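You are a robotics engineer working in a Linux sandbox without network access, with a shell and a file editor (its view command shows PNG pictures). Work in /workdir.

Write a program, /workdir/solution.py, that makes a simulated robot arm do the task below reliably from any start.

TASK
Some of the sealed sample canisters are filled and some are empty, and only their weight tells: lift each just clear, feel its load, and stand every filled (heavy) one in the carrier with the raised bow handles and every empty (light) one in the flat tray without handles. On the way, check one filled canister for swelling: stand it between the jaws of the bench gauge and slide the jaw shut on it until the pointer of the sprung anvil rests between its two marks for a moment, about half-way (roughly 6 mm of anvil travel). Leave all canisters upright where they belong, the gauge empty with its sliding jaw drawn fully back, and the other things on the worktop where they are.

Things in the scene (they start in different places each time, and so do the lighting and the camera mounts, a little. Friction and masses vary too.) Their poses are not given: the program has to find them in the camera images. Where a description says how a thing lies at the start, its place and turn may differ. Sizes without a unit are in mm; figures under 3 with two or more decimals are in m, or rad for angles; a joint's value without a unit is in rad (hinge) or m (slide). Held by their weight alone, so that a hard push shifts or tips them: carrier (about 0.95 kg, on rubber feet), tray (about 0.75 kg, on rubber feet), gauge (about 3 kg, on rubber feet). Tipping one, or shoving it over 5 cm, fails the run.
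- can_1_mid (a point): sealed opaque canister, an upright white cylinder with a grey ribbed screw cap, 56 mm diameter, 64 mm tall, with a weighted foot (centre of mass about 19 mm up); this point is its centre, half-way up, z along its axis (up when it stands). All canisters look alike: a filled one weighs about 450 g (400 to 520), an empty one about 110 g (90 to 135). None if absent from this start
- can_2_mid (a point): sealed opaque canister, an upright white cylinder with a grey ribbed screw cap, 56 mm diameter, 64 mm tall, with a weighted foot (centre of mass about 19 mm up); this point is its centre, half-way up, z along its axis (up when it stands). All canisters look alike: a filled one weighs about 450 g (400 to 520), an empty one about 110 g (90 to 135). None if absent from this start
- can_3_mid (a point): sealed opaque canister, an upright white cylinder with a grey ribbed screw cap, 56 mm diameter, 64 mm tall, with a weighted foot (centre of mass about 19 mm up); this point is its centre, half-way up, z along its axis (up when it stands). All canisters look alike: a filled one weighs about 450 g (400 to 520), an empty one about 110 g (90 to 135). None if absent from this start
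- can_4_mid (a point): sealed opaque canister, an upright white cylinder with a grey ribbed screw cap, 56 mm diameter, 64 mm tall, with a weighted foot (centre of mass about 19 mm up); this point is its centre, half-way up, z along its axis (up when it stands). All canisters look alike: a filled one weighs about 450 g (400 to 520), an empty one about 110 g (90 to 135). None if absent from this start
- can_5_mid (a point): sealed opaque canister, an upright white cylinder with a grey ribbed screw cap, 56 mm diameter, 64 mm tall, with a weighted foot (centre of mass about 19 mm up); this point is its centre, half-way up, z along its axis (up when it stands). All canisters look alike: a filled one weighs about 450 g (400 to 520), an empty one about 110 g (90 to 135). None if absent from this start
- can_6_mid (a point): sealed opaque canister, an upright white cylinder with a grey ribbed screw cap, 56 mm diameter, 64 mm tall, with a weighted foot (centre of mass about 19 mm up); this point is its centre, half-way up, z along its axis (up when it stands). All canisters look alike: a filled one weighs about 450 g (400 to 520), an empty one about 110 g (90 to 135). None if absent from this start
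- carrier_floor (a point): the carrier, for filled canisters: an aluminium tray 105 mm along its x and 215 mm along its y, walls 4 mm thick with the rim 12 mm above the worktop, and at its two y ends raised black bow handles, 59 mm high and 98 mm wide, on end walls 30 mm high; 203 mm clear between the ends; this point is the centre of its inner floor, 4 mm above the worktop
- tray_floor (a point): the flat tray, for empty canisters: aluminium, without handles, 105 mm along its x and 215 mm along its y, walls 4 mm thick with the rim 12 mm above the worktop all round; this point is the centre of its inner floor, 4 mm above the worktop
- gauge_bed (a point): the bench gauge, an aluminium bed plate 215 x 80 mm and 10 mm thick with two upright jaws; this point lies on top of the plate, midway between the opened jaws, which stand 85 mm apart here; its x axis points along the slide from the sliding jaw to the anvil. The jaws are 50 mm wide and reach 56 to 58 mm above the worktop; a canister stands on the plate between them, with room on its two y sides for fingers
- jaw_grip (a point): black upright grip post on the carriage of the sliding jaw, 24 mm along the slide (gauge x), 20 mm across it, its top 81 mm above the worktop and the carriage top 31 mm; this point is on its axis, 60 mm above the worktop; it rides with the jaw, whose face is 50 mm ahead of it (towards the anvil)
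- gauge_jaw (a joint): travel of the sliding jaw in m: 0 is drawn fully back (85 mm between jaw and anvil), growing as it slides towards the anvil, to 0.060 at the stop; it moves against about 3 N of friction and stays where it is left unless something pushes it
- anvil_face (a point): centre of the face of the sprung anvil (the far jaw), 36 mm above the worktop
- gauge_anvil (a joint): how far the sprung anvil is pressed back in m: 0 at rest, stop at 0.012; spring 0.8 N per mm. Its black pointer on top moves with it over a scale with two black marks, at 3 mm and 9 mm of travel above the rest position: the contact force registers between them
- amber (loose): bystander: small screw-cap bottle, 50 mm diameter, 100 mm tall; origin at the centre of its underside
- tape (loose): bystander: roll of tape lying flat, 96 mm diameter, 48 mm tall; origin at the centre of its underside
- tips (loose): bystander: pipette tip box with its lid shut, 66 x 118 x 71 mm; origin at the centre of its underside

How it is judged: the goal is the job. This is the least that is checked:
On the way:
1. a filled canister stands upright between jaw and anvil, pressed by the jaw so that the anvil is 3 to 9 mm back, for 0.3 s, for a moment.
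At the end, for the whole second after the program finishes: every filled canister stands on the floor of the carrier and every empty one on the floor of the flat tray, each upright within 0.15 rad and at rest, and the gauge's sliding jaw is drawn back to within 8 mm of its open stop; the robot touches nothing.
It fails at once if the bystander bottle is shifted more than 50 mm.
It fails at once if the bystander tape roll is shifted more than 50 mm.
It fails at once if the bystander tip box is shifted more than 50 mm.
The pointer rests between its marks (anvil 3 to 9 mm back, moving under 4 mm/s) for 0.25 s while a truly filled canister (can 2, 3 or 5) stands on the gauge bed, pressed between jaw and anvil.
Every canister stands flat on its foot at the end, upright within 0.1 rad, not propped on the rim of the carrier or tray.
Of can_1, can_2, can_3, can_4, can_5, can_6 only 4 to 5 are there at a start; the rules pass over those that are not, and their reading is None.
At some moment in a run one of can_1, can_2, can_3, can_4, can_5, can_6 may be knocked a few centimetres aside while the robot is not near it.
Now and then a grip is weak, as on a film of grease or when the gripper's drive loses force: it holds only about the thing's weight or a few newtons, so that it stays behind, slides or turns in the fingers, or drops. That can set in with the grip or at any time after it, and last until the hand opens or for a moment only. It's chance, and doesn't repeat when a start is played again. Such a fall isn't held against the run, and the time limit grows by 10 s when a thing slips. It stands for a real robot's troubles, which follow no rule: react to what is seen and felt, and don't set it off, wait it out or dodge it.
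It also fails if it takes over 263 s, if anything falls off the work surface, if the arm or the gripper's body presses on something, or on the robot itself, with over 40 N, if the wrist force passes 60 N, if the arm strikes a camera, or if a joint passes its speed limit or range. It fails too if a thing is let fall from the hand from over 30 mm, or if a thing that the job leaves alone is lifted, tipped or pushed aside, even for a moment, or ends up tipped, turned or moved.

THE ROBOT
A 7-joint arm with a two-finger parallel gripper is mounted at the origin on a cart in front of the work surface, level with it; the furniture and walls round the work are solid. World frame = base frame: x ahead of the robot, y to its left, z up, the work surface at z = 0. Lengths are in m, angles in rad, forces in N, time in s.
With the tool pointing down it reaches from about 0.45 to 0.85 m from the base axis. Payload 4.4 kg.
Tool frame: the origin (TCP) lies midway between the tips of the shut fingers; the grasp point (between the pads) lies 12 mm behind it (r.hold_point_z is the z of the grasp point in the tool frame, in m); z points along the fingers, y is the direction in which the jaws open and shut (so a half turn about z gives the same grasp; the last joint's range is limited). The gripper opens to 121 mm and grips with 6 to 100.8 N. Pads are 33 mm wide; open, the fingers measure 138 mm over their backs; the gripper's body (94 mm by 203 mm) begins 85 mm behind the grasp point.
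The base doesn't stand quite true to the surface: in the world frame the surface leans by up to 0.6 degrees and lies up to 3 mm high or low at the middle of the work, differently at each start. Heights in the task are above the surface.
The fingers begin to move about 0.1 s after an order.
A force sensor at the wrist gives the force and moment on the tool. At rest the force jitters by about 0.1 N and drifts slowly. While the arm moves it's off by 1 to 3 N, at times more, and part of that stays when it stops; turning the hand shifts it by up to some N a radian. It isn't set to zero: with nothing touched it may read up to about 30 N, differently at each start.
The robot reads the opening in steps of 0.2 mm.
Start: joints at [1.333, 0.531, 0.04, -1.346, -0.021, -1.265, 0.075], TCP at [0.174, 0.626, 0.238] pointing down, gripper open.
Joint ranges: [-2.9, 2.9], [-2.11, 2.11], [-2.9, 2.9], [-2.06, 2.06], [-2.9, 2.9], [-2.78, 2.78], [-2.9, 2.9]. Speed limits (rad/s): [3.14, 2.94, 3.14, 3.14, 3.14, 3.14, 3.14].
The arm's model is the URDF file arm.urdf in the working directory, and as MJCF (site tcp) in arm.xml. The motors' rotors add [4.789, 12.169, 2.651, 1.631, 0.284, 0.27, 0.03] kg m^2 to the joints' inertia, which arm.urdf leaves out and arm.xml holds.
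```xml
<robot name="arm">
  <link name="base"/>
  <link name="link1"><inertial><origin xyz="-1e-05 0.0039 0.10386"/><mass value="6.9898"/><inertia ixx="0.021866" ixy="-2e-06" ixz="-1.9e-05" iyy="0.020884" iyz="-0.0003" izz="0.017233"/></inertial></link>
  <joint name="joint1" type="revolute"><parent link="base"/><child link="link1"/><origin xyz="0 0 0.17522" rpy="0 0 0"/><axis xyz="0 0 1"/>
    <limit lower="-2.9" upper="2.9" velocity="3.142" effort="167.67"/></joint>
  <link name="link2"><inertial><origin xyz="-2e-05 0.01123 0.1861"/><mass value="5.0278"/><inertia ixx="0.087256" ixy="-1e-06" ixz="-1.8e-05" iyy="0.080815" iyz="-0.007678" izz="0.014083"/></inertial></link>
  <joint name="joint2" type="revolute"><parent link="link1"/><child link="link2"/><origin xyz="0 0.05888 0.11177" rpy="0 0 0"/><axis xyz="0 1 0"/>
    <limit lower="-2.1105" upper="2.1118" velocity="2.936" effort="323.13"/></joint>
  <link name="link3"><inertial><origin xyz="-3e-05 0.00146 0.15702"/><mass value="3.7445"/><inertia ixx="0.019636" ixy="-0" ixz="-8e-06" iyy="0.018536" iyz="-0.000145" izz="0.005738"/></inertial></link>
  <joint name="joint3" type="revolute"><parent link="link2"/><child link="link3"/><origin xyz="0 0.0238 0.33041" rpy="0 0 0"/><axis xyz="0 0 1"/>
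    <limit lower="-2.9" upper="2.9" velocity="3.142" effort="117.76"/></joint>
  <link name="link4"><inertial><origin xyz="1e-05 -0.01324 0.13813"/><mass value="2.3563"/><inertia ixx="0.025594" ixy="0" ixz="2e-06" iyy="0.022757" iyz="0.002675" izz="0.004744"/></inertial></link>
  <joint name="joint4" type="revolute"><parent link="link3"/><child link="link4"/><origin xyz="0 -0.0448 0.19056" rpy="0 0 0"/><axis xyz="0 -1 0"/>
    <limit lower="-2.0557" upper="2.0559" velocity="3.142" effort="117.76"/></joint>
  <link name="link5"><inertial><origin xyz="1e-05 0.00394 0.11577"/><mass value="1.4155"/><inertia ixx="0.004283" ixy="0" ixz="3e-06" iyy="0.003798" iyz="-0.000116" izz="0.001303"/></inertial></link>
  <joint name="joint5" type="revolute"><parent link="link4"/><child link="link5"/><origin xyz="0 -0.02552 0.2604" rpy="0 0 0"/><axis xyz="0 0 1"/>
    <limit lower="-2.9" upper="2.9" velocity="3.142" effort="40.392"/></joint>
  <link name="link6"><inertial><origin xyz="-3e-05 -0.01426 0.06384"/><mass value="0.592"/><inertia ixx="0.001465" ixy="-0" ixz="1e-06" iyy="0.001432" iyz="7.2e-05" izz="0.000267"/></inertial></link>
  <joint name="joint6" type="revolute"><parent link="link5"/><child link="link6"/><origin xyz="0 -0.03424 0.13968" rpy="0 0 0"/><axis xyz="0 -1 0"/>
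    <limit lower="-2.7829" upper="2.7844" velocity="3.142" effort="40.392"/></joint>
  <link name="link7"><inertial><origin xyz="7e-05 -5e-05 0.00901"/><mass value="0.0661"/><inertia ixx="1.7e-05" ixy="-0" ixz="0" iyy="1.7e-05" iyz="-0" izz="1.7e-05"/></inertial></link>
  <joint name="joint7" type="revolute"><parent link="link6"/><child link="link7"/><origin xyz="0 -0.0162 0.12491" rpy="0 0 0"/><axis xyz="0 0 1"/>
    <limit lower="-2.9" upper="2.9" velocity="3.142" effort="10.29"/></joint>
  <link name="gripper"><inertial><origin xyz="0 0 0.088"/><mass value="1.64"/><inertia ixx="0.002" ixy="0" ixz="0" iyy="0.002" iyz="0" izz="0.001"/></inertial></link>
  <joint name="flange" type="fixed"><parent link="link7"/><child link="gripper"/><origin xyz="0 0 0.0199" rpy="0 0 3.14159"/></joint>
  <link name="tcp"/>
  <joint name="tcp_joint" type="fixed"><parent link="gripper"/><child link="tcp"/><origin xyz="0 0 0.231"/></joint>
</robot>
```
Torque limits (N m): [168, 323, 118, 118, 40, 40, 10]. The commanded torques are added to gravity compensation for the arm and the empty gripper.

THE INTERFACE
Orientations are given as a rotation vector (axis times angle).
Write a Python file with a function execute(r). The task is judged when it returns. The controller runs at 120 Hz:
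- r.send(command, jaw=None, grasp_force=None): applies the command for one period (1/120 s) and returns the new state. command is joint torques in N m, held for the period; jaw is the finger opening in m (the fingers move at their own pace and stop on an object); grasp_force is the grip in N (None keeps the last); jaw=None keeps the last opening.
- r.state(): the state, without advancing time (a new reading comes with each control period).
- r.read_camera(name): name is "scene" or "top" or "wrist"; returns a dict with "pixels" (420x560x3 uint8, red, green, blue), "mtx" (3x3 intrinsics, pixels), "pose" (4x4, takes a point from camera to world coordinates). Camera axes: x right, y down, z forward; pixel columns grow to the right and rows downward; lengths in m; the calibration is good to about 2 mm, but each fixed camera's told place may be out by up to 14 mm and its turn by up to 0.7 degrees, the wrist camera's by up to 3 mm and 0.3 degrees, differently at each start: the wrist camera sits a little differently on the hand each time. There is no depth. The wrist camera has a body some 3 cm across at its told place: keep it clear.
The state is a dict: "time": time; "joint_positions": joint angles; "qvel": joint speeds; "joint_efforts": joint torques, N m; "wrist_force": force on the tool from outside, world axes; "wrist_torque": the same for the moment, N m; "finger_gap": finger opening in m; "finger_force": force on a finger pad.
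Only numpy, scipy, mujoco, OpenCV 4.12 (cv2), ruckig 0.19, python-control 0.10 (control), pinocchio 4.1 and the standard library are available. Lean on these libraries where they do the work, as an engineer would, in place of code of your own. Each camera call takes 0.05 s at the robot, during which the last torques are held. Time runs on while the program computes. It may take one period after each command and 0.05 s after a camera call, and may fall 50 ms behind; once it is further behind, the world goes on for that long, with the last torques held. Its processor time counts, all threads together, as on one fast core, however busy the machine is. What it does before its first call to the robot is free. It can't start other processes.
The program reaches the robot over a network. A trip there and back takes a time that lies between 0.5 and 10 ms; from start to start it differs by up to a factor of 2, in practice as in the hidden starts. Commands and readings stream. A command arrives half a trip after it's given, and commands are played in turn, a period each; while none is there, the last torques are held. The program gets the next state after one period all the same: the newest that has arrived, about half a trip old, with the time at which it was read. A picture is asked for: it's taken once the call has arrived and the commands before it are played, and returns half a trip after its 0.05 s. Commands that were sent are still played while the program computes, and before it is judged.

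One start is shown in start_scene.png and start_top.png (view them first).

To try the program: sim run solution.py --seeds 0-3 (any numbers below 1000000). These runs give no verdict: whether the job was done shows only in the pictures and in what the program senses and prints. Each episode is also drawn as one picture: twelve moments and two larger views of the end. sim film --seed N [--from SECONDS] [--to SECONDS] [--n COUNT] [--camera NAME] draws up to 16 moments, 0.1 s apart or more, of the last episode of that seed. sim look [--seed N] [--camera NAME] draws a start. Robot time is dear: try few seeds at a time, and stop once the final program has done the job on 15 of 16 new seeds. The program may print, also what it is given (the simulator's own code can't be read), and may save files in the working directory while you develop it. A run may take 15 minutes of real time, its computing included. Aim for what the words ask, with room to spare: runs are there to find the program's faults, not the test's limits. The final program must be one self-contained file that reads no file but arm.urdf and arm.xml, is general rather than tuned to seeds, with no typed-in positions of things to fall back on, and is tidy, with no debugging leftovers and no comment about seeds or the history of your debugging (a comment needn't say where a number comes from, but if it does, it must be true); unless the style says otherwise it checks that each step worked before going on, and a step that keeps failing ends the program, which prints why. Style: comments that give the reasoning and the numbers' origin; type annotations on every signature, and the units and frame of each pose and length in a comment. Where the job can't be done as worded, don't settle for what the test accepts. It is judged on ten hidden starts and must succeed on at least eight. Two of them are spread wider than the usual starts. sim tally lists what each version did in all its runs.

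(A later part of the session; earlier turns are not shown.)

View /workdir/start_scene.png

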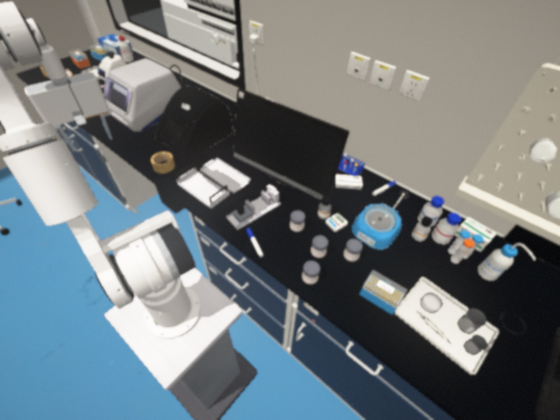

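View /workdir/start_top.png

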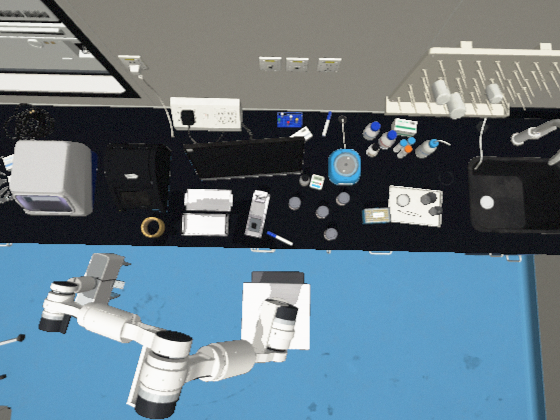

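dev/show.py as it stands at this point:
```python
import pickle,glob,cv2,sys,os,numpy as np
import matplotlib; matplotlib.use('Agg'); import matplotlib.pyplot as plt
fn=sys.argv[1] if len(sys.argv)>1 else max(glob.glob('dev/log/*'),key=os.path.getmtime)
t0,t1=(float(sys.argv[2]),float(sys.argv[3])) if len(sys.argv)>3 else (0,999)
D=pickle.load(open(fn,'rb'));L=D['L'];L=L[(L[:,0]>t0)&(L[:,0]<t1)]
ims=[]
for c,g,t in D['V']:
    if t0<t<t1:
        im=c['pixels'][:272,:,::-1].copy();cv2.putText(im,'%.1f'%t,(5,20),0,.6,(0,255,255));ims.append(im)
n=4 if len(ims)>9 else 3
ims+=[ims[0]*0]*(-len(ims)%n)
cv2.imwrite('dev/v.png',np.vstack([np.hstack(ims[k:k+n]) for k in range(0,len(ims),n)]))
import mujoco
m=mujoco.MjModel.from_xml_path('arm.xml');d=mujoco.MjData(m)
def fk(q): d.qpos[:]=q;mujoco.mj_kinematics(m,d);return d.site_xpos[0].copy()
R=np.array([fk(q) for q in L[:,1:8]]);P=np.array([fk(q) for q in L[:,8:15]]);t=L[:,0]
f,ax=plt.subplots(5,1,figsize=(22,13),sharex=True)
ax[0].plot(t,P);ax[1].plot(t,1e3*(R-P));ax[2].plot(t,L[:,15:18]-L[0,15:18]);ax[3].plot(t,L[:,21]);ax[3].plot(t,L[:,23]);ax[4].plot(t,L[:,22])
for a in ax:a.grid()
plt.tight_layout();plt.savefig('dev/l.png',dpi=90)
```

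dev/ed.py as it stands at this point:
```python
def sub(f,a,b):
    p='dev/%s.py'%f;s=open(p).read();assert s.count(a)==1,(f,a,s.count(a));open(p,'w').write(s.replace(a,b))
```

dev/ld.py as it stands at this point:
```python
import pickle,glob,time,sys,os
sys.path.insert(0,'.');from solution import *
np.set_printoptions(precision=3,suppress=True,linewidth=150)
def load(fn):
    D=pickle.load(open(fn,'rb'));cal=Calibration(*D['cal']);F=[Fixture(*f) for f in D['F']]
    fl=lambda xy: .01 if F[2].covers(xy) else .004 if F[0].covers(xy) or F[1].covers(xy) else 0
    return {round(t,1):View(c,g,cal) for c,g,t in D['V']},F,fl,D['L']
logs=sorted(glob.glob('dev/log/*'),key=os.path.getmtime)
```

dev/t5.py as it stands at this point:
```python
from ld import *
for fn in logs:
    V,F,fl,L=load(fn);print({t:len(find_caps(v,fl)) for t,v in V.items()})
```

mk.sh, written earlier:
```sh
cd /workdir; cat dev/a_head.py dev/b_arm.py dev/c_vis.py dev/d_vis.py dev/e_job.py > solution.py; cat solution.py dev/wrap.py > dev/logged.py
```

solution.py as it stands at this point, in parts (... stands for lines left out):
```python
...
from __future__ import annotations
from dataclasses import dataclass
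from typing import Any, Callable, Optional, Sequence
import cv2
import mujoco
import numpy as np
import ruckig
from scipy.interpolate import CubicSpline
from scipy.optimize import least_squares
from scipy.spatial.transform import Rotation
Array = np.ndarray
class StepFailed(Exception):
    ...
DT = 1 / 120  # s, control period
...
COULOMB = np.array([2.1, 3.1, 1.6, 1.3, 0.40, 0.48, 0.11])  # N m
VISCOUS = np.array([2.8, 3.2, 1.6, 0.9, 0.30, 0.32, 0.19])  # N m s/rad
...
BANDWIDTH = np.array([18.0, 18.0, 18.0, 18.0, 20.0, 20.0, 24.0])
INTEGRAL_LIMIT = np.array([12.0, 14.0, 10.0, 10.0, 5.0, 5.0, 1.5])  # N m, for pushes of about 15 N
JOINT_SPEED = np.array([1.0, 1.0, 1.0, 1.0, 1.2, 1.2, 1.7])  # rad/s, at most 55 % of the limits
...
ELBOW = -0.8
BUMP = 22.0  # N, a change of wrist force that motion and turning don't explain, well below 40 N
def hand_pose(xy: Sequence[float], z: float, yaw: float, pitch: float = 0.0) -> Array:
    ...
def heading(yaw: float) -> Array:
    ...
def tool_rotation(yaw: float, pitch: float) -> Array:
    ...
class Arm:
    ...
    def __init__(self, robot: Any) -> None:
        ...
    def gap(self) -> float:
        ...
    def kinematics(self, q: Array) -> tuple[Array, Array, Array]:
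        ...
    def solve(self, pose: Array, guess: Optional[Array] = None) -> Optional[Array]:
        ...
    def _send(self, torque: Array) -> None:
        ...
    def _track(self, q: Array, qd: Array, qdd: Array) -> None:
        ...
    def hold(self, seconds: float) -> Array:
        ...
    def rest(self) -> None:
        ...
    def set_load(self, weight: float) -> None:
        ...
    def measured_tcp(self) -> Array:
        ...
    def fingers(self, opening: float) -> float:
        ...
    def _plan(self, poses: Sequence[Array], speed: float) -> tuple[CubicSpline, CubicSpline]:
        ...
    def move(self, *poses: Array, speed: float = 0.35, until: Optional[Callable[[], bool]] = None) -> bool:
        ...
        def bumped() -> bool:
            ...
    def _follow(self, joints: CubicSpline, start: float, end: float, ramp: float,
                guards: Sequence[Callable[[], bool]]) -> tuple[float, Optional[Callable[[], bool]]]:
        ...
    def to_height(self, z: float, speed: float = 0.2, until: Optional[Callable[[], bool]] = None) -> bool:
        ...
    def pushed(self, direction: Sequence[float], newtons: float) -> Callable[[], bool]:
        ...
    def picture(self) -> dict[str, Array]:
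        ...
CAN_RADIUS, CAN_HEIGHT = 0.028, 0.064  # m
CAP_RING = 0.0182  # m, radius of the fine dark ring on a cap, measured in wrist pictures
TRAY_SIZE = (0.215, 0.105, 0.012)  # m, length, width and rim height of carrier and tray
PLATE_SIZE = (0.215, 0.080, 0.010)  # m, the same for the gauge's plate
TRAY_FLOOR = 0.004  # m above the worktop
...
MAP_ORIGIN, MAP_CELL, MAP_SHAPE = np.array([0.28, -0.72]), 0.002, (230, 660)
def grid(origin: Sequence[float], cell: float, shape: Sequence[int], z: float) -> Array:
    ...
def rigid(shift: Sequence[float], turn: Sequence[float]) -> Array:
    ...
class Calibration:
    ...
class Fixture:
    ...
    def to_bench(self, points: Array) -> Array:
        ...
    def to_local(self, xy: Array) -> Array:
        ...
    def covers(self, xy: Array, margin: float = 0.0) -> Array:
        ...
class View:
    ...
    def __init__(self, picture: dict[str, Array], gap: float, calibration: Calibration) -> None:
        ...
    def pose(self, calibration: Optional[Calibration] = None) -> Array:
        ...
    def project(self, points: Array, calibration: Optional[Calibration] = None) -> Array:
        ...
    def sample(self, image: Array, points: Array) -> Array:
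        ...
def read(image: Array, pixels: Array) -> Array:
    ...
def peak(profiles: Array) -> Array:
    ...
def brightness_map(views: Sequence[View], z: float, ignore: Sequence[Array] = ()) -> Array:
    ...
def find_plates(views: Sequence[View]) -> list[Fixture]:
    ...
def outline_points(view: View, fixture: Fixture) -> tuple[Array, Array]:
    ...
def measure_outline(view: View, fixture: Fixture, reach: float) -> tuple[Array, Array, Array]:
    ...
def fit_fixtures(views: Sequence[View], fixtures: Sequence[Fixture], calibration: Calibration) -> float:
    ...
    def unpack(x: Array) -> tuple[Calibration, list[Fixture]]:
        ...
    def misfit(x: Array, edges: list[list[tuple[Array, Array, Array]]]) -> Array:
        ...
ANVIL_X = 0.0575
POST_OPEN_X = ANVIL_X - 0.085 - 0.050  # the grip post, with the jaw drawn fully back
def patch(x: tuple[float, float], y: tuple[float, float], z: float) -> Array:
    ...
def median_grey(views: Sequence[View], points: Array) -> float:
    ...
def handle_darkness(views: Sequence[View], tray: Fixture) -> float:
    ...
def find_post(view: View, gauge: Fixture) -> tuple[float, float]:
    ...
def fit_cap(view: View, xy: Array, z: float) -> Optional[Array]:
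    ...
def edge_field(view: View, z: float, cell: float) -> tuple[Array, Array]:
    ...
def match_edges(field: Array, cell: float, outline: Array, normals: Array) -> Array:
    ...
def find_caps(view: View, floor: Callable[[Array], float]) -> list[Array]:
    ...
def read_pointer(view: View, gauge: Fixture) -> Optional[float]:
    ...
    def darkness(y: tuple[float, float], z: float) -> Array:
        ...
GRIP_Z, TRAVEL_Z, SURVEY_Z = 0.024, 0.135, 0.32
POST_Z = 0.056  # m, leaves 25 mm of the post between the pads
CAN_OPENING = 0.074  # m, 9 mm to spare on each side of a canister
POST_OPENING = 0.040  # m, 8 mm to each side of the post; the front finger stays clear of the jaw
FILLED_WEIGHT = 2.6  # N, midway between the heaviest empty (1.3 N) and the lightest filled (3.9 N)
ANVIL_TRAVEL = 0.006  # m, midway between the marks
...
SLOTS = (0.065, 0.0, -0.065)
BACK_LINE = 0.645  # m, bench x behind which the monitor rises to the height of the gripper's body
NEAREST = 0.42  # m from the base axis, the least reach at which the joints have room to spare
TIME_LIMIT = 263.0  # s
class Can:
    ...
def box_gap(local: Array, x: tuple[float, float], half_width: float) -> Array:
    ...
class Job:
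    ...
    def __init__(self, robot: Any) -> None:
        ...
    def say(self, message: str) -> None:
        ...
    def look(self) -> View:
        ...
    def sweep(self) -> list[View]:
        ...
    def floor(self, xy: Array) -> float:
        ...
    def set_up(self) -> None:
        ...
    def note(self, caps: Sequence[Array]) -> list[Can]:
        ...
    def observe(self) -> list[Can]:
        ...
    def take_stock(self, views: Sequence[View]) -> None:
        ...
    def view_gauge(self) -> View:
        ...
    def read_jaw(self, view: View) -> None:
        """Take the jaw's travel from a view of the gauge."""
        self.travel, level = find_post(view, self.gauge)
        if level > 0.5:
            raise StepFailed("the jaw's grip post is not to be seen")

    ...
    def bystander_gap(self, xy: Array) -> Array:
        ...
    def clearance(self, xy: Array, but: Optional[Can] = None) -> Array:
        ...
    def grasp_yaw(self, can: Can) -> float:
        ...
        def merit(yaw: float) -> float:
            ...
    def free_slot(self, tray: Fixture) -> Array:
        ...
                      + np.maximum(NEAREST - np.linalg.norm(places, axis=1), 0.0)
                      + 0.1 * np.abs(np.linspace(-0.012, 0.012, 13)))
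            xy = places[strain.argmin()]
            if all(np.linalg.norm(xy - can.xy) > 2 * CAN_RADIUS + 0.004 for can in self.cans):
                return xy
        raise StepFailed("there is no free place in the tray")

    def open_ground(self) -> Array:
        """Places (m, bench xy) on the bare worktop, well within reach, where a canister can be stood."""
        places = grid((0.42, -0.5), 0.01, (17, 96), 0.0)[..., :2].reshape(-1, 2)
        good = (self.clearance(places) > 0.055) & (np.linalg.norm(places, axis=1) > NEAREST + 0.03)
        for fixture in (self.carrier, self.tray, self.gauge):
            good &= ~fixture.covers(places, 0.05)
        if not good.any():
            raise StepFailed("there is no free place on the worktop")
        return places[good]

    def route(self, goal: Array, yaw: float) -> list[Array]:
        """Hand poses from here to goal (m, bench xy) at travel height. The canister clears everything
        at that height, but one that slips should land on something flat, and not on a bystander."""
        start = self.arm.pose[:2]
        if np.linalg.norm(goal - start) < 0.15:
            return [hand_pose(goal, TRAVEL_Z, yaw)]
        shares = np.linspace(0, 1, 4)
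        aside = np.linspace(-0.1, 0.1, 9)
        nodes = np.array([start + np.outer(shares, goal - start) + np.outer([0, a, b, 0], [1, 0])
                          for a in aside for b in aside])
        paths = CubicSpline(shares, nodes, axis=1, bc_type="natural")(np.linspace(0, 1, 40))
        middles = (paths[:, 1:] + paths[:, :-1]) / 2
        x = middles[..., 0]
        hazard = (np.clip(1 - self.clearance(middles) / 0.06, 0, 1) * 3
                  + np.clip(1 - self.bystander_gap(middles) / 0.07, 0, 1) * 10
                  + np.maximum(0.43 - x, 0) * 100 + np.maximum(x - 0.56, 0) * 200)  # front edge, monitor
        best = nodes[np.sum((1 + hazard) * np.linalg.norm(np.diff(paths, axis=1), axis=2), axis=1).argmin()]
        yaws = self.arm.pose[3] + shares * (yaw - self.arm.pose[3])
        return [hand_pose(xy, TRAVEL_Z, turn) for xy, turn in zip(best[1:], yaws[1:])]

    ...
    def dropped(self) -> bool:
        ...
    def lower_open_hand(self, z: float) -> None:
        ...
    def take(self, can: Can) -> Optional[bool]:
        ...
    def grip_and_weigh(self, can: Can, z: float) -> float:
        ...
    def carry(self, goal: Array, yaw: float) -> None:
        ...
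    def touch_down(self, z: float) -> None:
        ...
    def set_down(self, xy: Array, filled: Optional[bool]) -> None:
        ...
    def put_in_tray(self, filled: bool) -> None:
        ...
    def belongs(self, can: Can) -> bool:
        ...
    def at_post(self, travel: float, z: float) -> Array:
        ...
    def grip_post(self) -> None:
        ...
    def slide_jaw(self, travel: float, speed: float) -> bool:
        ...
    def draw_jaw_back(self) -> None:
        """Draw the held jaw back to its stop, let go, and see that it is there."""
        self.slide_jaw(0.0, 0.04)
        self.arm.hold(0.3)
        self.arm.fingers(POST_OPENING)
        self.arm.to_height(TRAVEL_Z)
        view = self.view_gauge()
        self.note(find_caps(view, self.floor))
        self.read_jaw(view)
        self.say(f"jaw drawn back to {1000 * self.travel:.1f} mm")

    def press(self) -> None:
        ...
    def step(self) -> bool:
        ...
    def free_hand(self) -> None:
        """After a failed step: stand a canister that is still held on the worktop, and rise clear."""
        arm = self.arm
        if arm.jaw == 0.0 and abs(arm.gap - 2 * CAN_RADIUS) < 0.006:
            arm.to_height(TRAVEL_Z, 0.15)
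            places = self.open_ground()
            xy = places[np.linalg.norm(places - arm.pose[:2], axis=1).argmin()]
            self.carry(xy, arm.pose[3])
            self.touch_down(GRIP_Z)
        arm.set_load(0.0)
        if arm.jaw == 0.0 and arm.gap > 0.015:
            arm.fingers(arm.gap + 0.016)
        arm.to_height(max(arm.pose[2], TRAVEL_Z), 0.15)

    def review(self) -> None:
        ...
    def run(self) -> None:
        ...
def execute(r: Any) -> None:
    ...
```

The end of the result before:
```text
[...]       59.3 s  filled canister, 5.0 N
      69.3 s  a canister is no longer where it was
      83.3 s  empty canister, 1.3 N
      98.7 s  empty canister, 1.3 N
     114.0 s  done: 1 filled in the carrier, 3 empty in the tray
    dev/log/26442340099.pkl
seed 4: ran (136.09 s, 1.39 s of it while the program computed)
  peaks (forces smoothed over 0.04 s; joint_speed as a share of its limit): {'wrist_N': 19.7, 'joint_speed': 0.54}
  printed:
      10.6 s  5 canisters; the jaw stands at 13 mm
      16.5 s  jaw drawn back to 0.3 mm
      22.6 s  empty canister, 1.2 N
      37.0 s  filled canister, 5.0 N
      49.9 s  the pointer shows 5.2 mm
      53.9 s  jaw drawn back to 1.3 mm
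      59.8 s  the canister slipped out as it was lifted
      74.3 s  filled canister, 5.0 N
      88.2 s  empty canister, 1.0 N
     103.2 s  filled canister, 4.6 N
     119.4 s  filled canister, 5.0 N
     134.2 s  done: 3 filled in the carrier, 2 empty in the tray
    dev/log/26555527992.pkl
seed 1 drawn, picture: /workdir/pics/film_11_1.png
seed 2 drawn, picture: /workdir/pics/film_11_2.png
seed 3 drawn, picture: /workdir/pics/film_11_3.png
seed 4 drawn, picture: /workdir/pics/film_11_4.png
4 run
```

```bash
cd /workdir; python dev/show.py dev/log/26448882332.pkl 68 97; cp dev/v.png dev/v1.png; python dev/show.py dev/log/26442340099.pkl 50 80; cp dev/v.png dev/v2.png; python dev/show.py dev/log/26555527992.pkl 53 76
```

View /workdir/dev/v1.png

View /workdir/dev/v2.png

View /workdir/dev/l.png

View /workdir/pics/film_11_4.png

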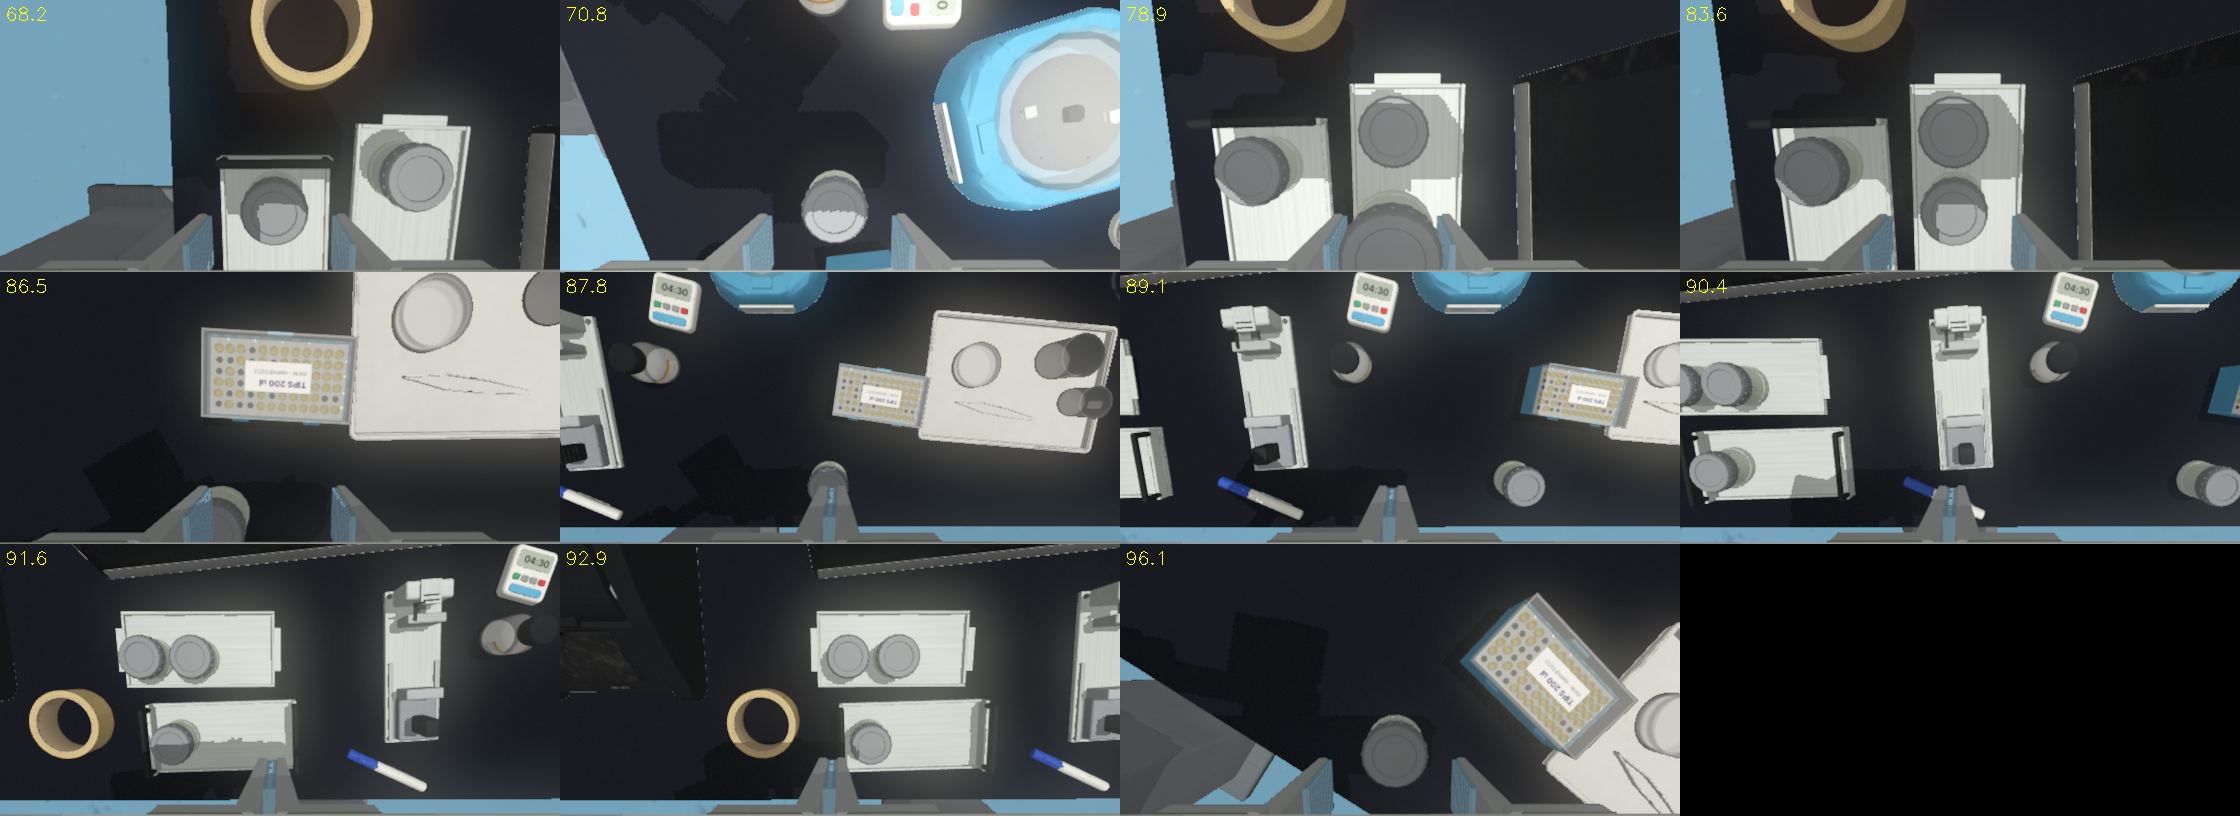

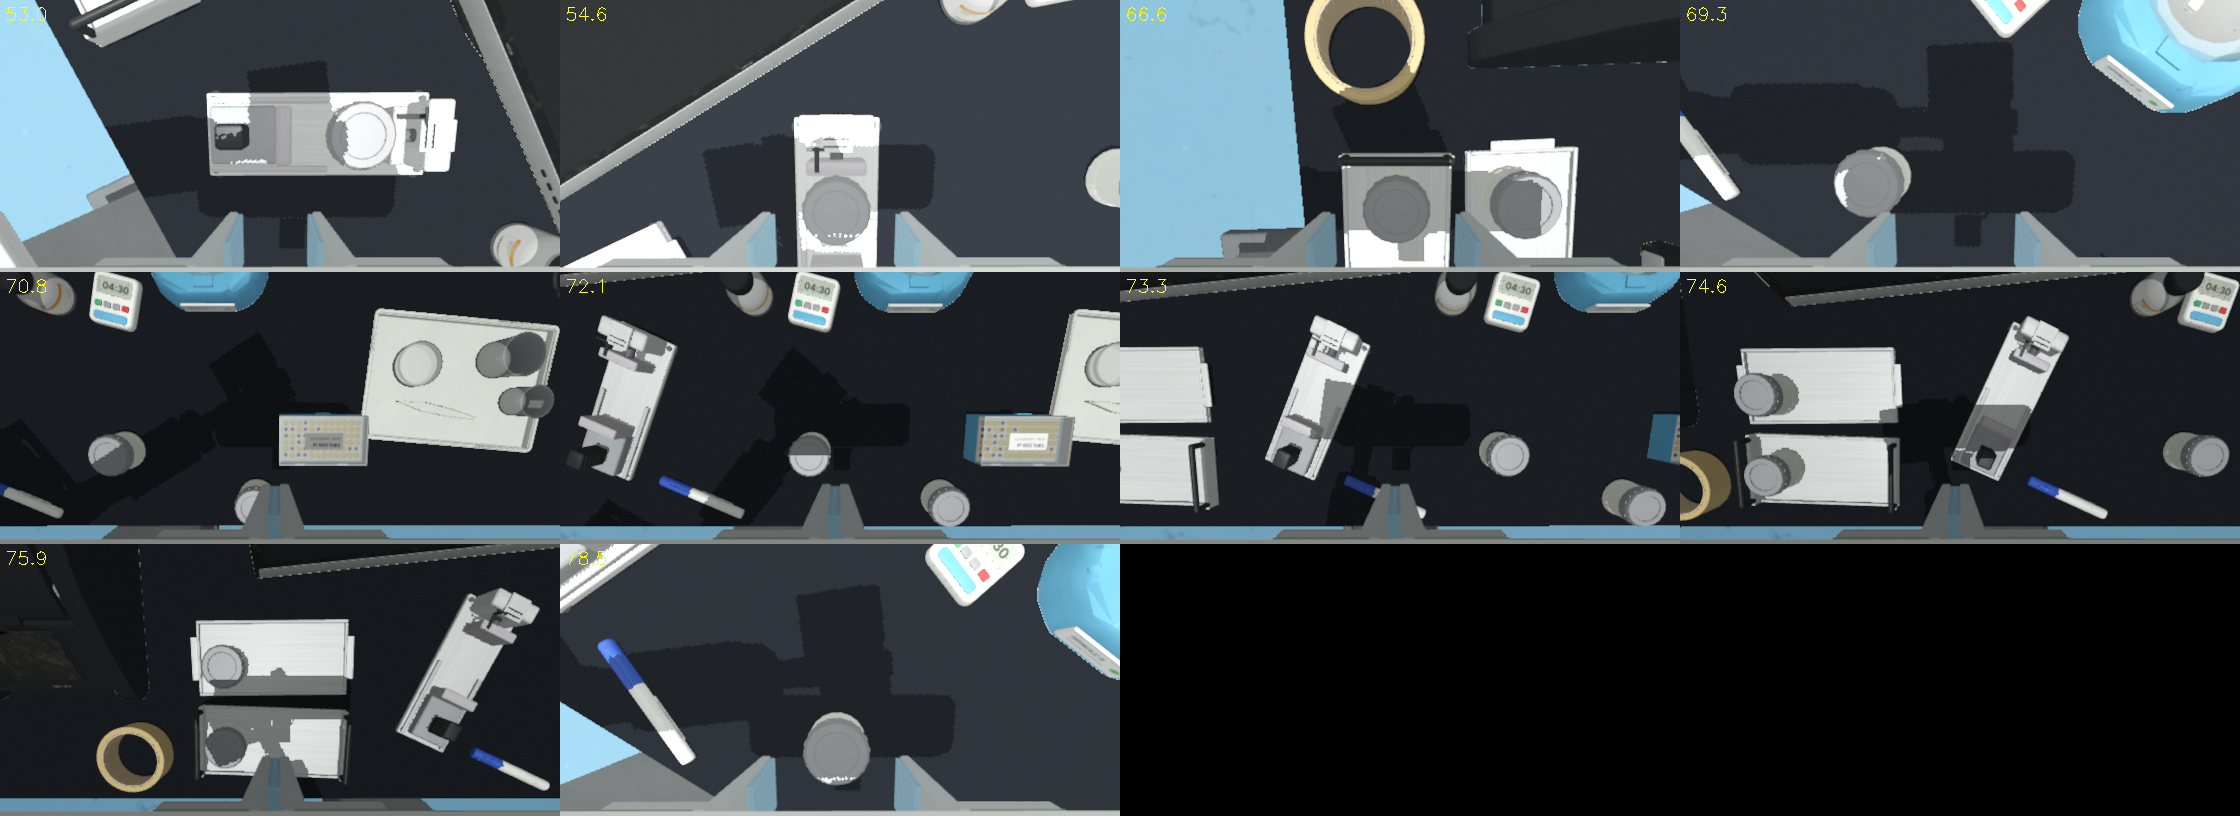

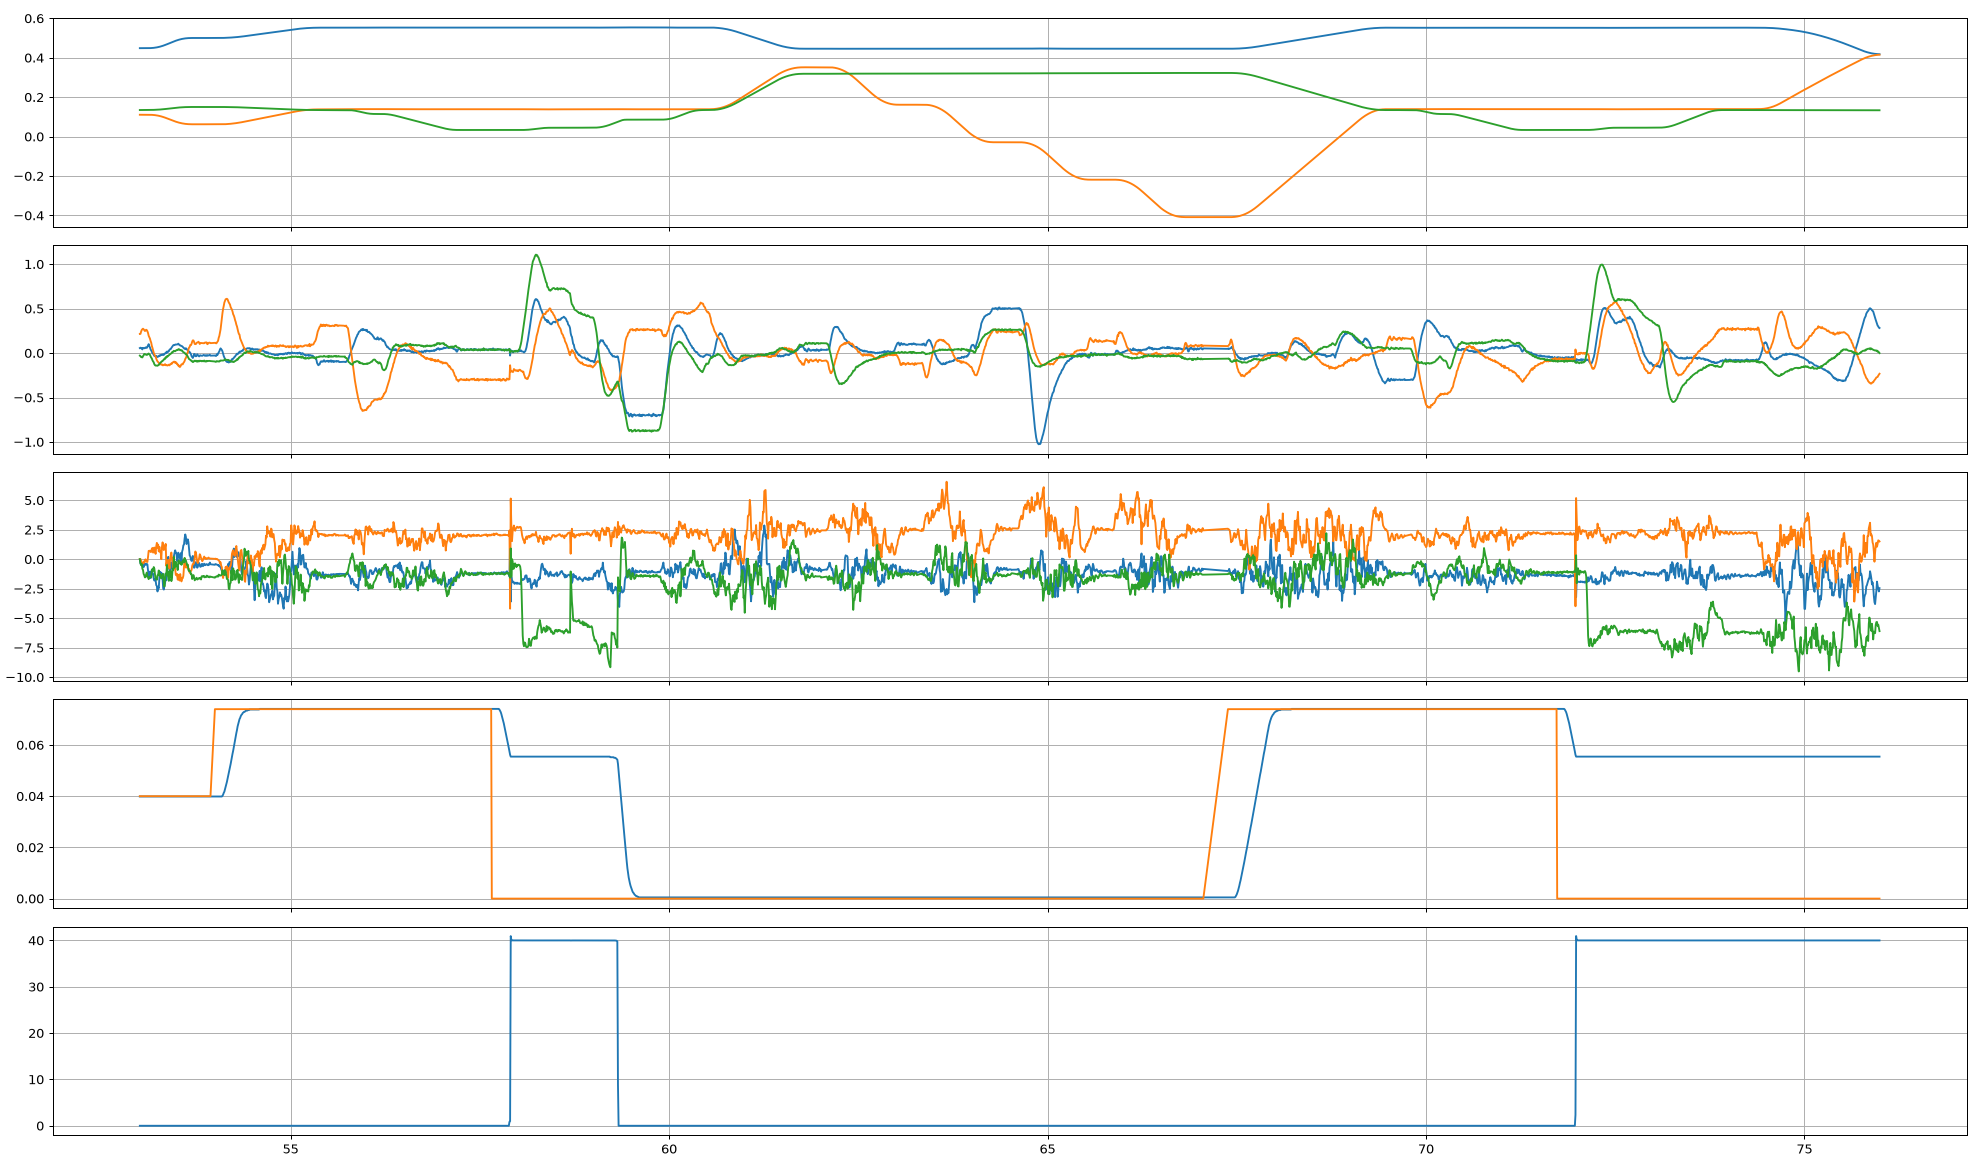

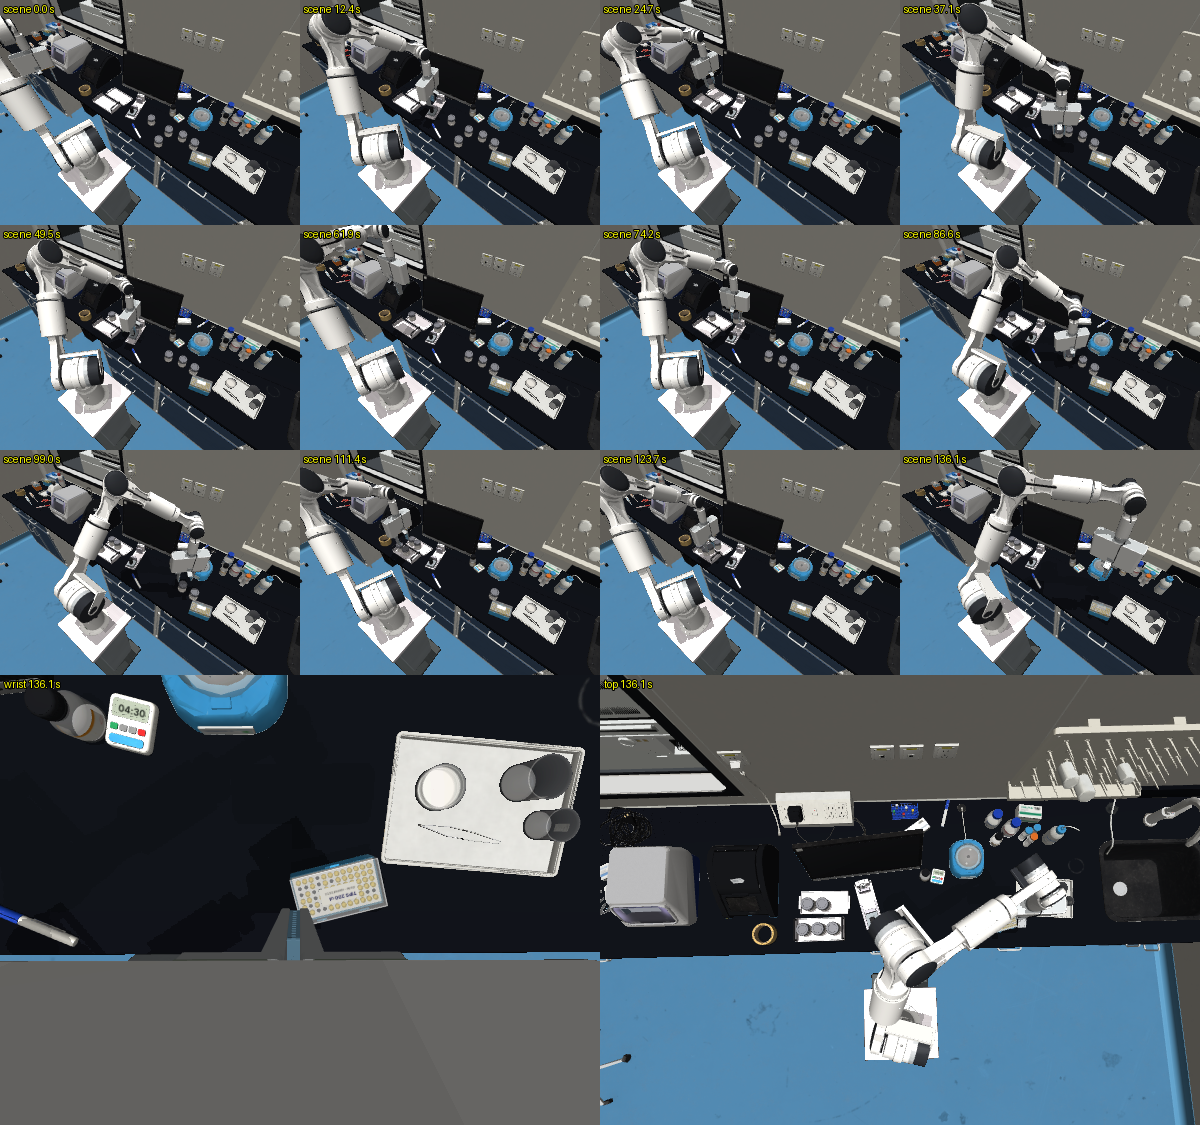

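```bash
cd /workdir; cat > dev/e3.py <<'E'
from ed import sub
sub('e_job','''    def open_ground(self) -> Array:
        """Places (m, bench xy) on the bare worktop, well within reach, where a canister can be stood."""
        places = grid((0.42, -0.5), 0.01, (17, 96), 0.0)[..., :2].reshape(-1, 2)
        good = (self.clearance(places) > 0.055) & (np.linalg.norm(places, axis=1) > NEAREST + 0.03)
        for fixture in (self.carrier, self.tray, self.gauge):
            good &= ~fixture.covers(places, 0.05)
        if not good.any():
            raise StepFailed("there is no free place on the worktop")
        return places[good]
''','''    def open_ground(self, pitch: float) -> Array:
        """A hand pose at travel height over bare worktop, preferably near, where there is room to
        stand a canister with the hand pitched by pitch (rad)."""
        places = grid((0.42, -0.5), 0.015, (12, 64), 0.0)[..., :2].reshape(-1, 2)
        good = (self.clearance(places) > 0.05) & (np.linalg.norm(places, axis=1) > NEAREST + 0.02)
        for fixture in (self.carrier, self.tray, self.gauge):
            good &= ~fixture.covers(places, 0.05)
        places = places[good]
        # What is low enough to hit things: the fingers and, when it leans far over, the gripper's body.
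        low = patch((-0.05, 0.05), (-0.05, 0.05), 0.0)[::25, ::25, :2].reshape(-1, 2)
        if abs(pitch) > 0.5:
            body = patch((0.07, 0.19), (-0.1, 0.1), 0.0)[::20, ::20, :2].reshape(-1, 2)
            low = np.vstack([low, -np.sign(pitch) * body])
        options = []
        for yaw in np.arange(-2.8, 2.0, 0.2):
            under = places[:, None] + Fixture(np.zeros(2), yaw, TRAY_SIZE).to_bench(low)
            wrist = places - 0.38 * np.sin(pitch) * heading(yaw)  # the wrist is 0.38 m behind the TCP
            merit = (np.minimum(self.clearance(under).min(axis=1), 0.035)
                     - 0.03 * np.linalg.norm(places - self.arm.pose[:2], axis=1) - 0.003 * abs(yaw - self.arm.pose[3]))
            fits = ((self.clearance(under).min(axis=1) > 0.008) & (under[..., 0].max(axis=1) < BACK_LINE)
                    & (wrist[:, 0] < BACK_LINE - 0.1) & (wrist[:, 1] < 0.45)
                    & (np.linalg.norm(wrist, axis=1) > NEAREST + 0.03))
            options += [(value, xy, yaw) for value, xy in zip(merit[fits], places[fits])]
        for _, xy, yaw in sorted(options, key=lambda option: -option[0])[:100]:
            if self.reachable(*(hand_pose(xy, z, yaw, pitch) for z in (GRIP_Z, TRAVEL_Z)),
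                              hand_pose(xy, TRAVEL_Z, yaw, self.arm.pose[4])):
                return hand_pose(xy, TRAVEL_Z, yaw, pitch)
        raise StepFailed("there is no free place on the worktop")

    def reachable(self, *poses: Array) -> bool:
        """Whether the arm can take all these hand poses."""
        return all(self.arm.solve(pose) is not None for pose in poses)
''')
sub('e_job','''            places = self.open_ground()
            xy = places[np.linalg.norm(places - arm.pose[:2], axis=1).argmin()]
            self.carry(xy, arm.pose[3])
''','''            spot = self.open_ground(arm.pose[4])
            self.carry(spot[:2], spot[3])
''')
sub('e_job','''        start = self.arm.pose[:2]
''','''        start, pitch = self.arm.pose[:2], self.arm.pose[4]
''')
sub('e_job','[hand_pose(goal, TRAVEL_Z, yaw)]','[hand_pose(goal, TRAVEL_Z, yaw, pitch)]')
sub('e_job','hand_pose(xy, TRAVEL_Z, turn) for','hand_pose(xy, TRAVEL_Z, turn, pitch) for')
sub('e_job','''        self.slide_jaw(0.0, 0.04)
        self.arm.hold(0.3)
''','''        self.slide_jaw(-0.001, 0.04)  # the wrist gives about 1 mm per newton, so this only leans on the stop
        self.arm.hold(0.4)
''')
E
python dev/e3.py; sh dev/mk.sh
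cat > dev/lay.py <<'E'

def lay(self, can):
    arm=self.arm
    while self.take(can) is None: can=min(self.cans,key=lambda c:np.linalg.norm(c.xy-can.xy))
    spot=self.open_ground(1.2); print('spot',spot)
    self.carry(spot[:2],spot[3]); arm.move(spot); self.touch_down(0.034); arm.fingers(0.08); arm.to_height(TRAVEL_Z)
    arm.move(hand_pose(spot,TRAVEL_Z,spot[3])); return spot
E
cat solution.py dev/lay.py > dev/s1.py; cat >> dev/s1.py <<'E'
def run(self):
    self.set_up()
    for k in range(2):
        spot=lay(self,max(self.cans,key=lambda c:c.xy[1] if c.filled is None else -9)); self.look()
        self.cans.append(Can(spot[:2]+.02*heading(spot[3]),True))
        self.arm.move(hand_pose(spot,TRAVEL_Z,0.3)); self.look()
    self.sweep()
Job.run=run
E
cat dev/wrap.py >> dev/s1.py; sim run dev/s1.py --seeds 7; python dev/show.py
cat > dev/t5.py <<'E'
from ld import *
for fn in logs[:5]:
    V,F,fl,L=load(fn);print([(t,round(find_post(v,F[2])[0]*1e3,1),round(find_post(v,F[2])[1],2)) for t,v in V.items() if (v.pose()[2,3]>.5 and abs(v.pose()[1,3]-F[2].centre[1])<.11) or abs(v.pose()[2,3]-.36)<.005])
E
python dev/t5.py
```

View /workdir/dev/v.png

```text
seed 7: ran (18.87 s, 0.71 s of it while the program computed)
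  peaks (forces smoothed over 0.04 s; joint_speed as a share of its limit): {'wrist_N': 5.54, 'joint_speed': 0.41}
  printed:
      10.4 s  5 canisters; the jaw stands at 32 mm
      17.4 s  filled canister, 4.1 N
      17.4 s  giving up: there is no free place on the worktop
    dev/log/26678301749.pkl
seed 7 drawn, picture: /workdir/pics/film_12_7.png
1 run
[(3.3, 8.3, 0.3), (8.3, 9.5, 0.32), (15.5, -3.0, 0.3), (36.8, -3.5, 0.31), (100.7, 0.8, 0.3), (106.8, 0.5, 0.3)]
[(3.0, 9.3, 0.38), (9.3, 8.5, 0.36), (16.4, 3.0, 0.45), (53.0, 2.5, 0.47), (74.6, 3.5, 0.45), (110.2, 3.5, 0.45)]
[(4.3, 31.5, 0.4), (8.9, 31.0, 0.45), (16.8, 0.3, 0.38), (54.3, 1.0, 0.45), (90.4, 0.8, 0.35), (113.2, 0.8, 0.34)]
[(4.3, 24.5, 0.33), (9.1, 24.0, 0.33), (16.4, 1.5, 0.32), (67.7, 2.3, 0.37), (128.0, 2.0, 0.33)]
[(3.0, 13.0, 0.36), (9.3, 13.3, 0.32), (16.5, 0.3, 0.32), (53.9, 1.3, 0.35), (63.3, 0.5, 0.36), (130.4, 0.0, 0.32)]
```

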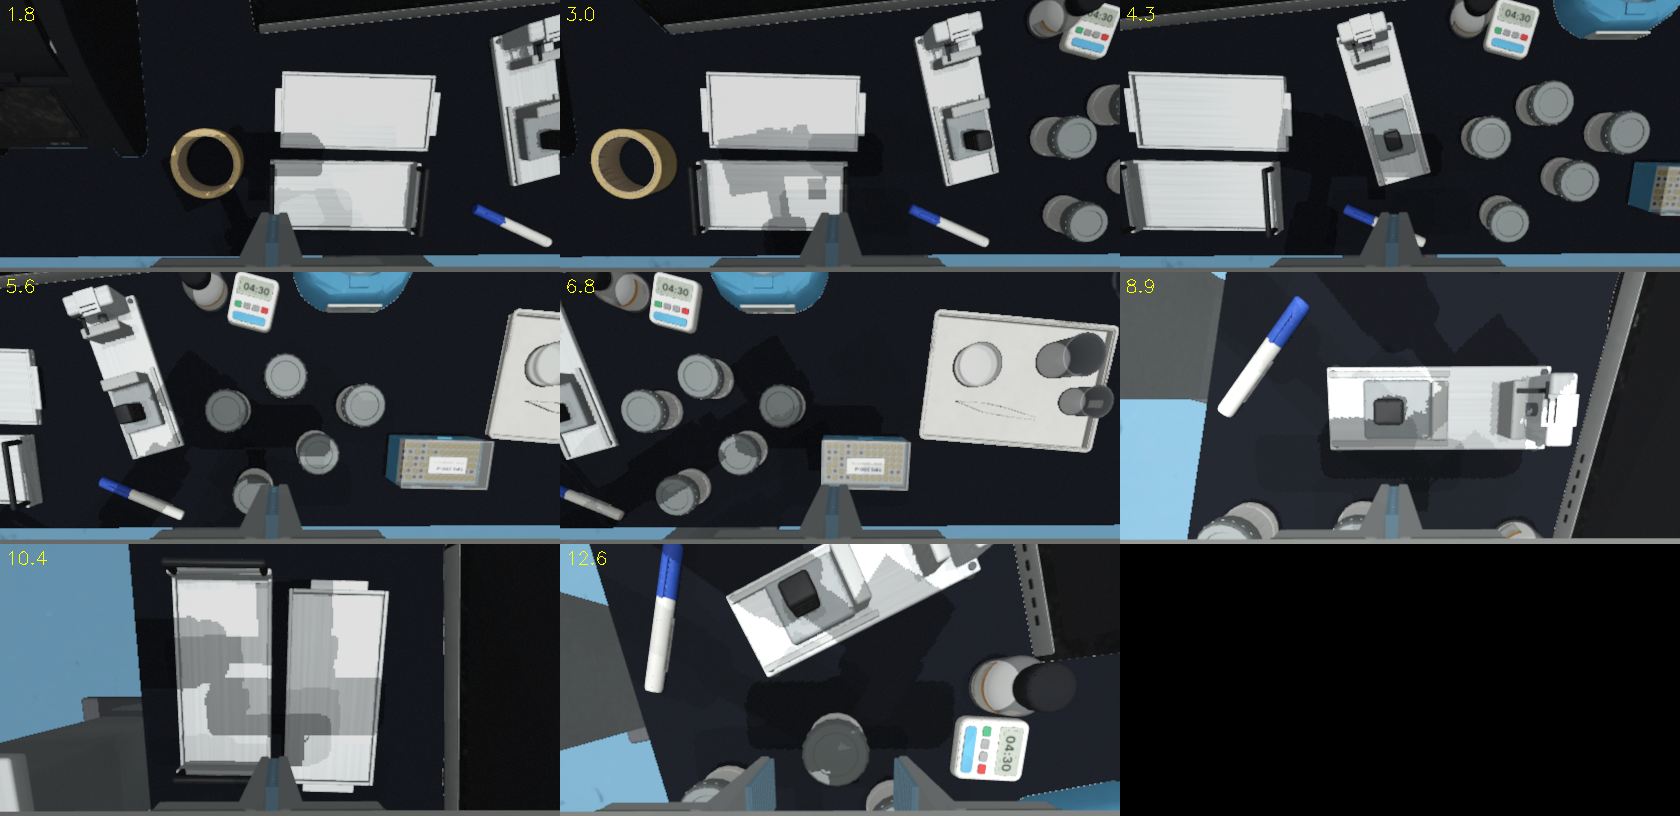

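```bash
cd /workdir; python - <<'E'
import sys;sys.path.insert(0,'dev')
from ed import sub
sub('e_job','patch((0.07, 0.19), (-0.1, 0.1), 0.0)','patch((0.06, 0.16), (-0.1, 0.1), 0.0)')
sub('e_job','level > 0.5:','level > 0.62:')
E
sh dev/mk.sh; cat solution.py dev/lay.py > dev/s1.py; cat >> dev/s1.py <<'E'
def run(self):
    self.set_up(); self.gauged=True; self.travel=0
    self.step(); self.step()
    spot=lay(self,max(self.cans,key=lambda c:c.xy[1] if c.filled is None else -9)); self.look()
    self.arm.move(hand_pose(spot,TRAVEL_Z,0.3)); self.look()
    self.sweep()
Job.run=run
E
cat dev/wrap.py >> dev/s1.py; sim run dev/s1.py --seeds 3; python dev/show.py $(ls -t dev/log/* | head -1) 40 200
```

View /workdir/dev/v.png

```text
seed 3: ran (44.83 s, 0.62 s of it while the program computed)
  peaks (forces smoothed over 0.04 s; joint_speed as a share of its limit): {'wrist_N': 9.46, 'joint_speed': 0.29}
  printed:
      10.6 s  4 canisters; the jaw stands at 9 mm
      17.8 s  empty canister, 1.0 N
      32.5 s  filled canister, 5.0 N
      43.3 s  giving up: a canister is no longer where it was
    dev/log/26783568128.pkl
seed 3 drawn, picture: /workdir/pics/film_13_3.png
1 run
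```

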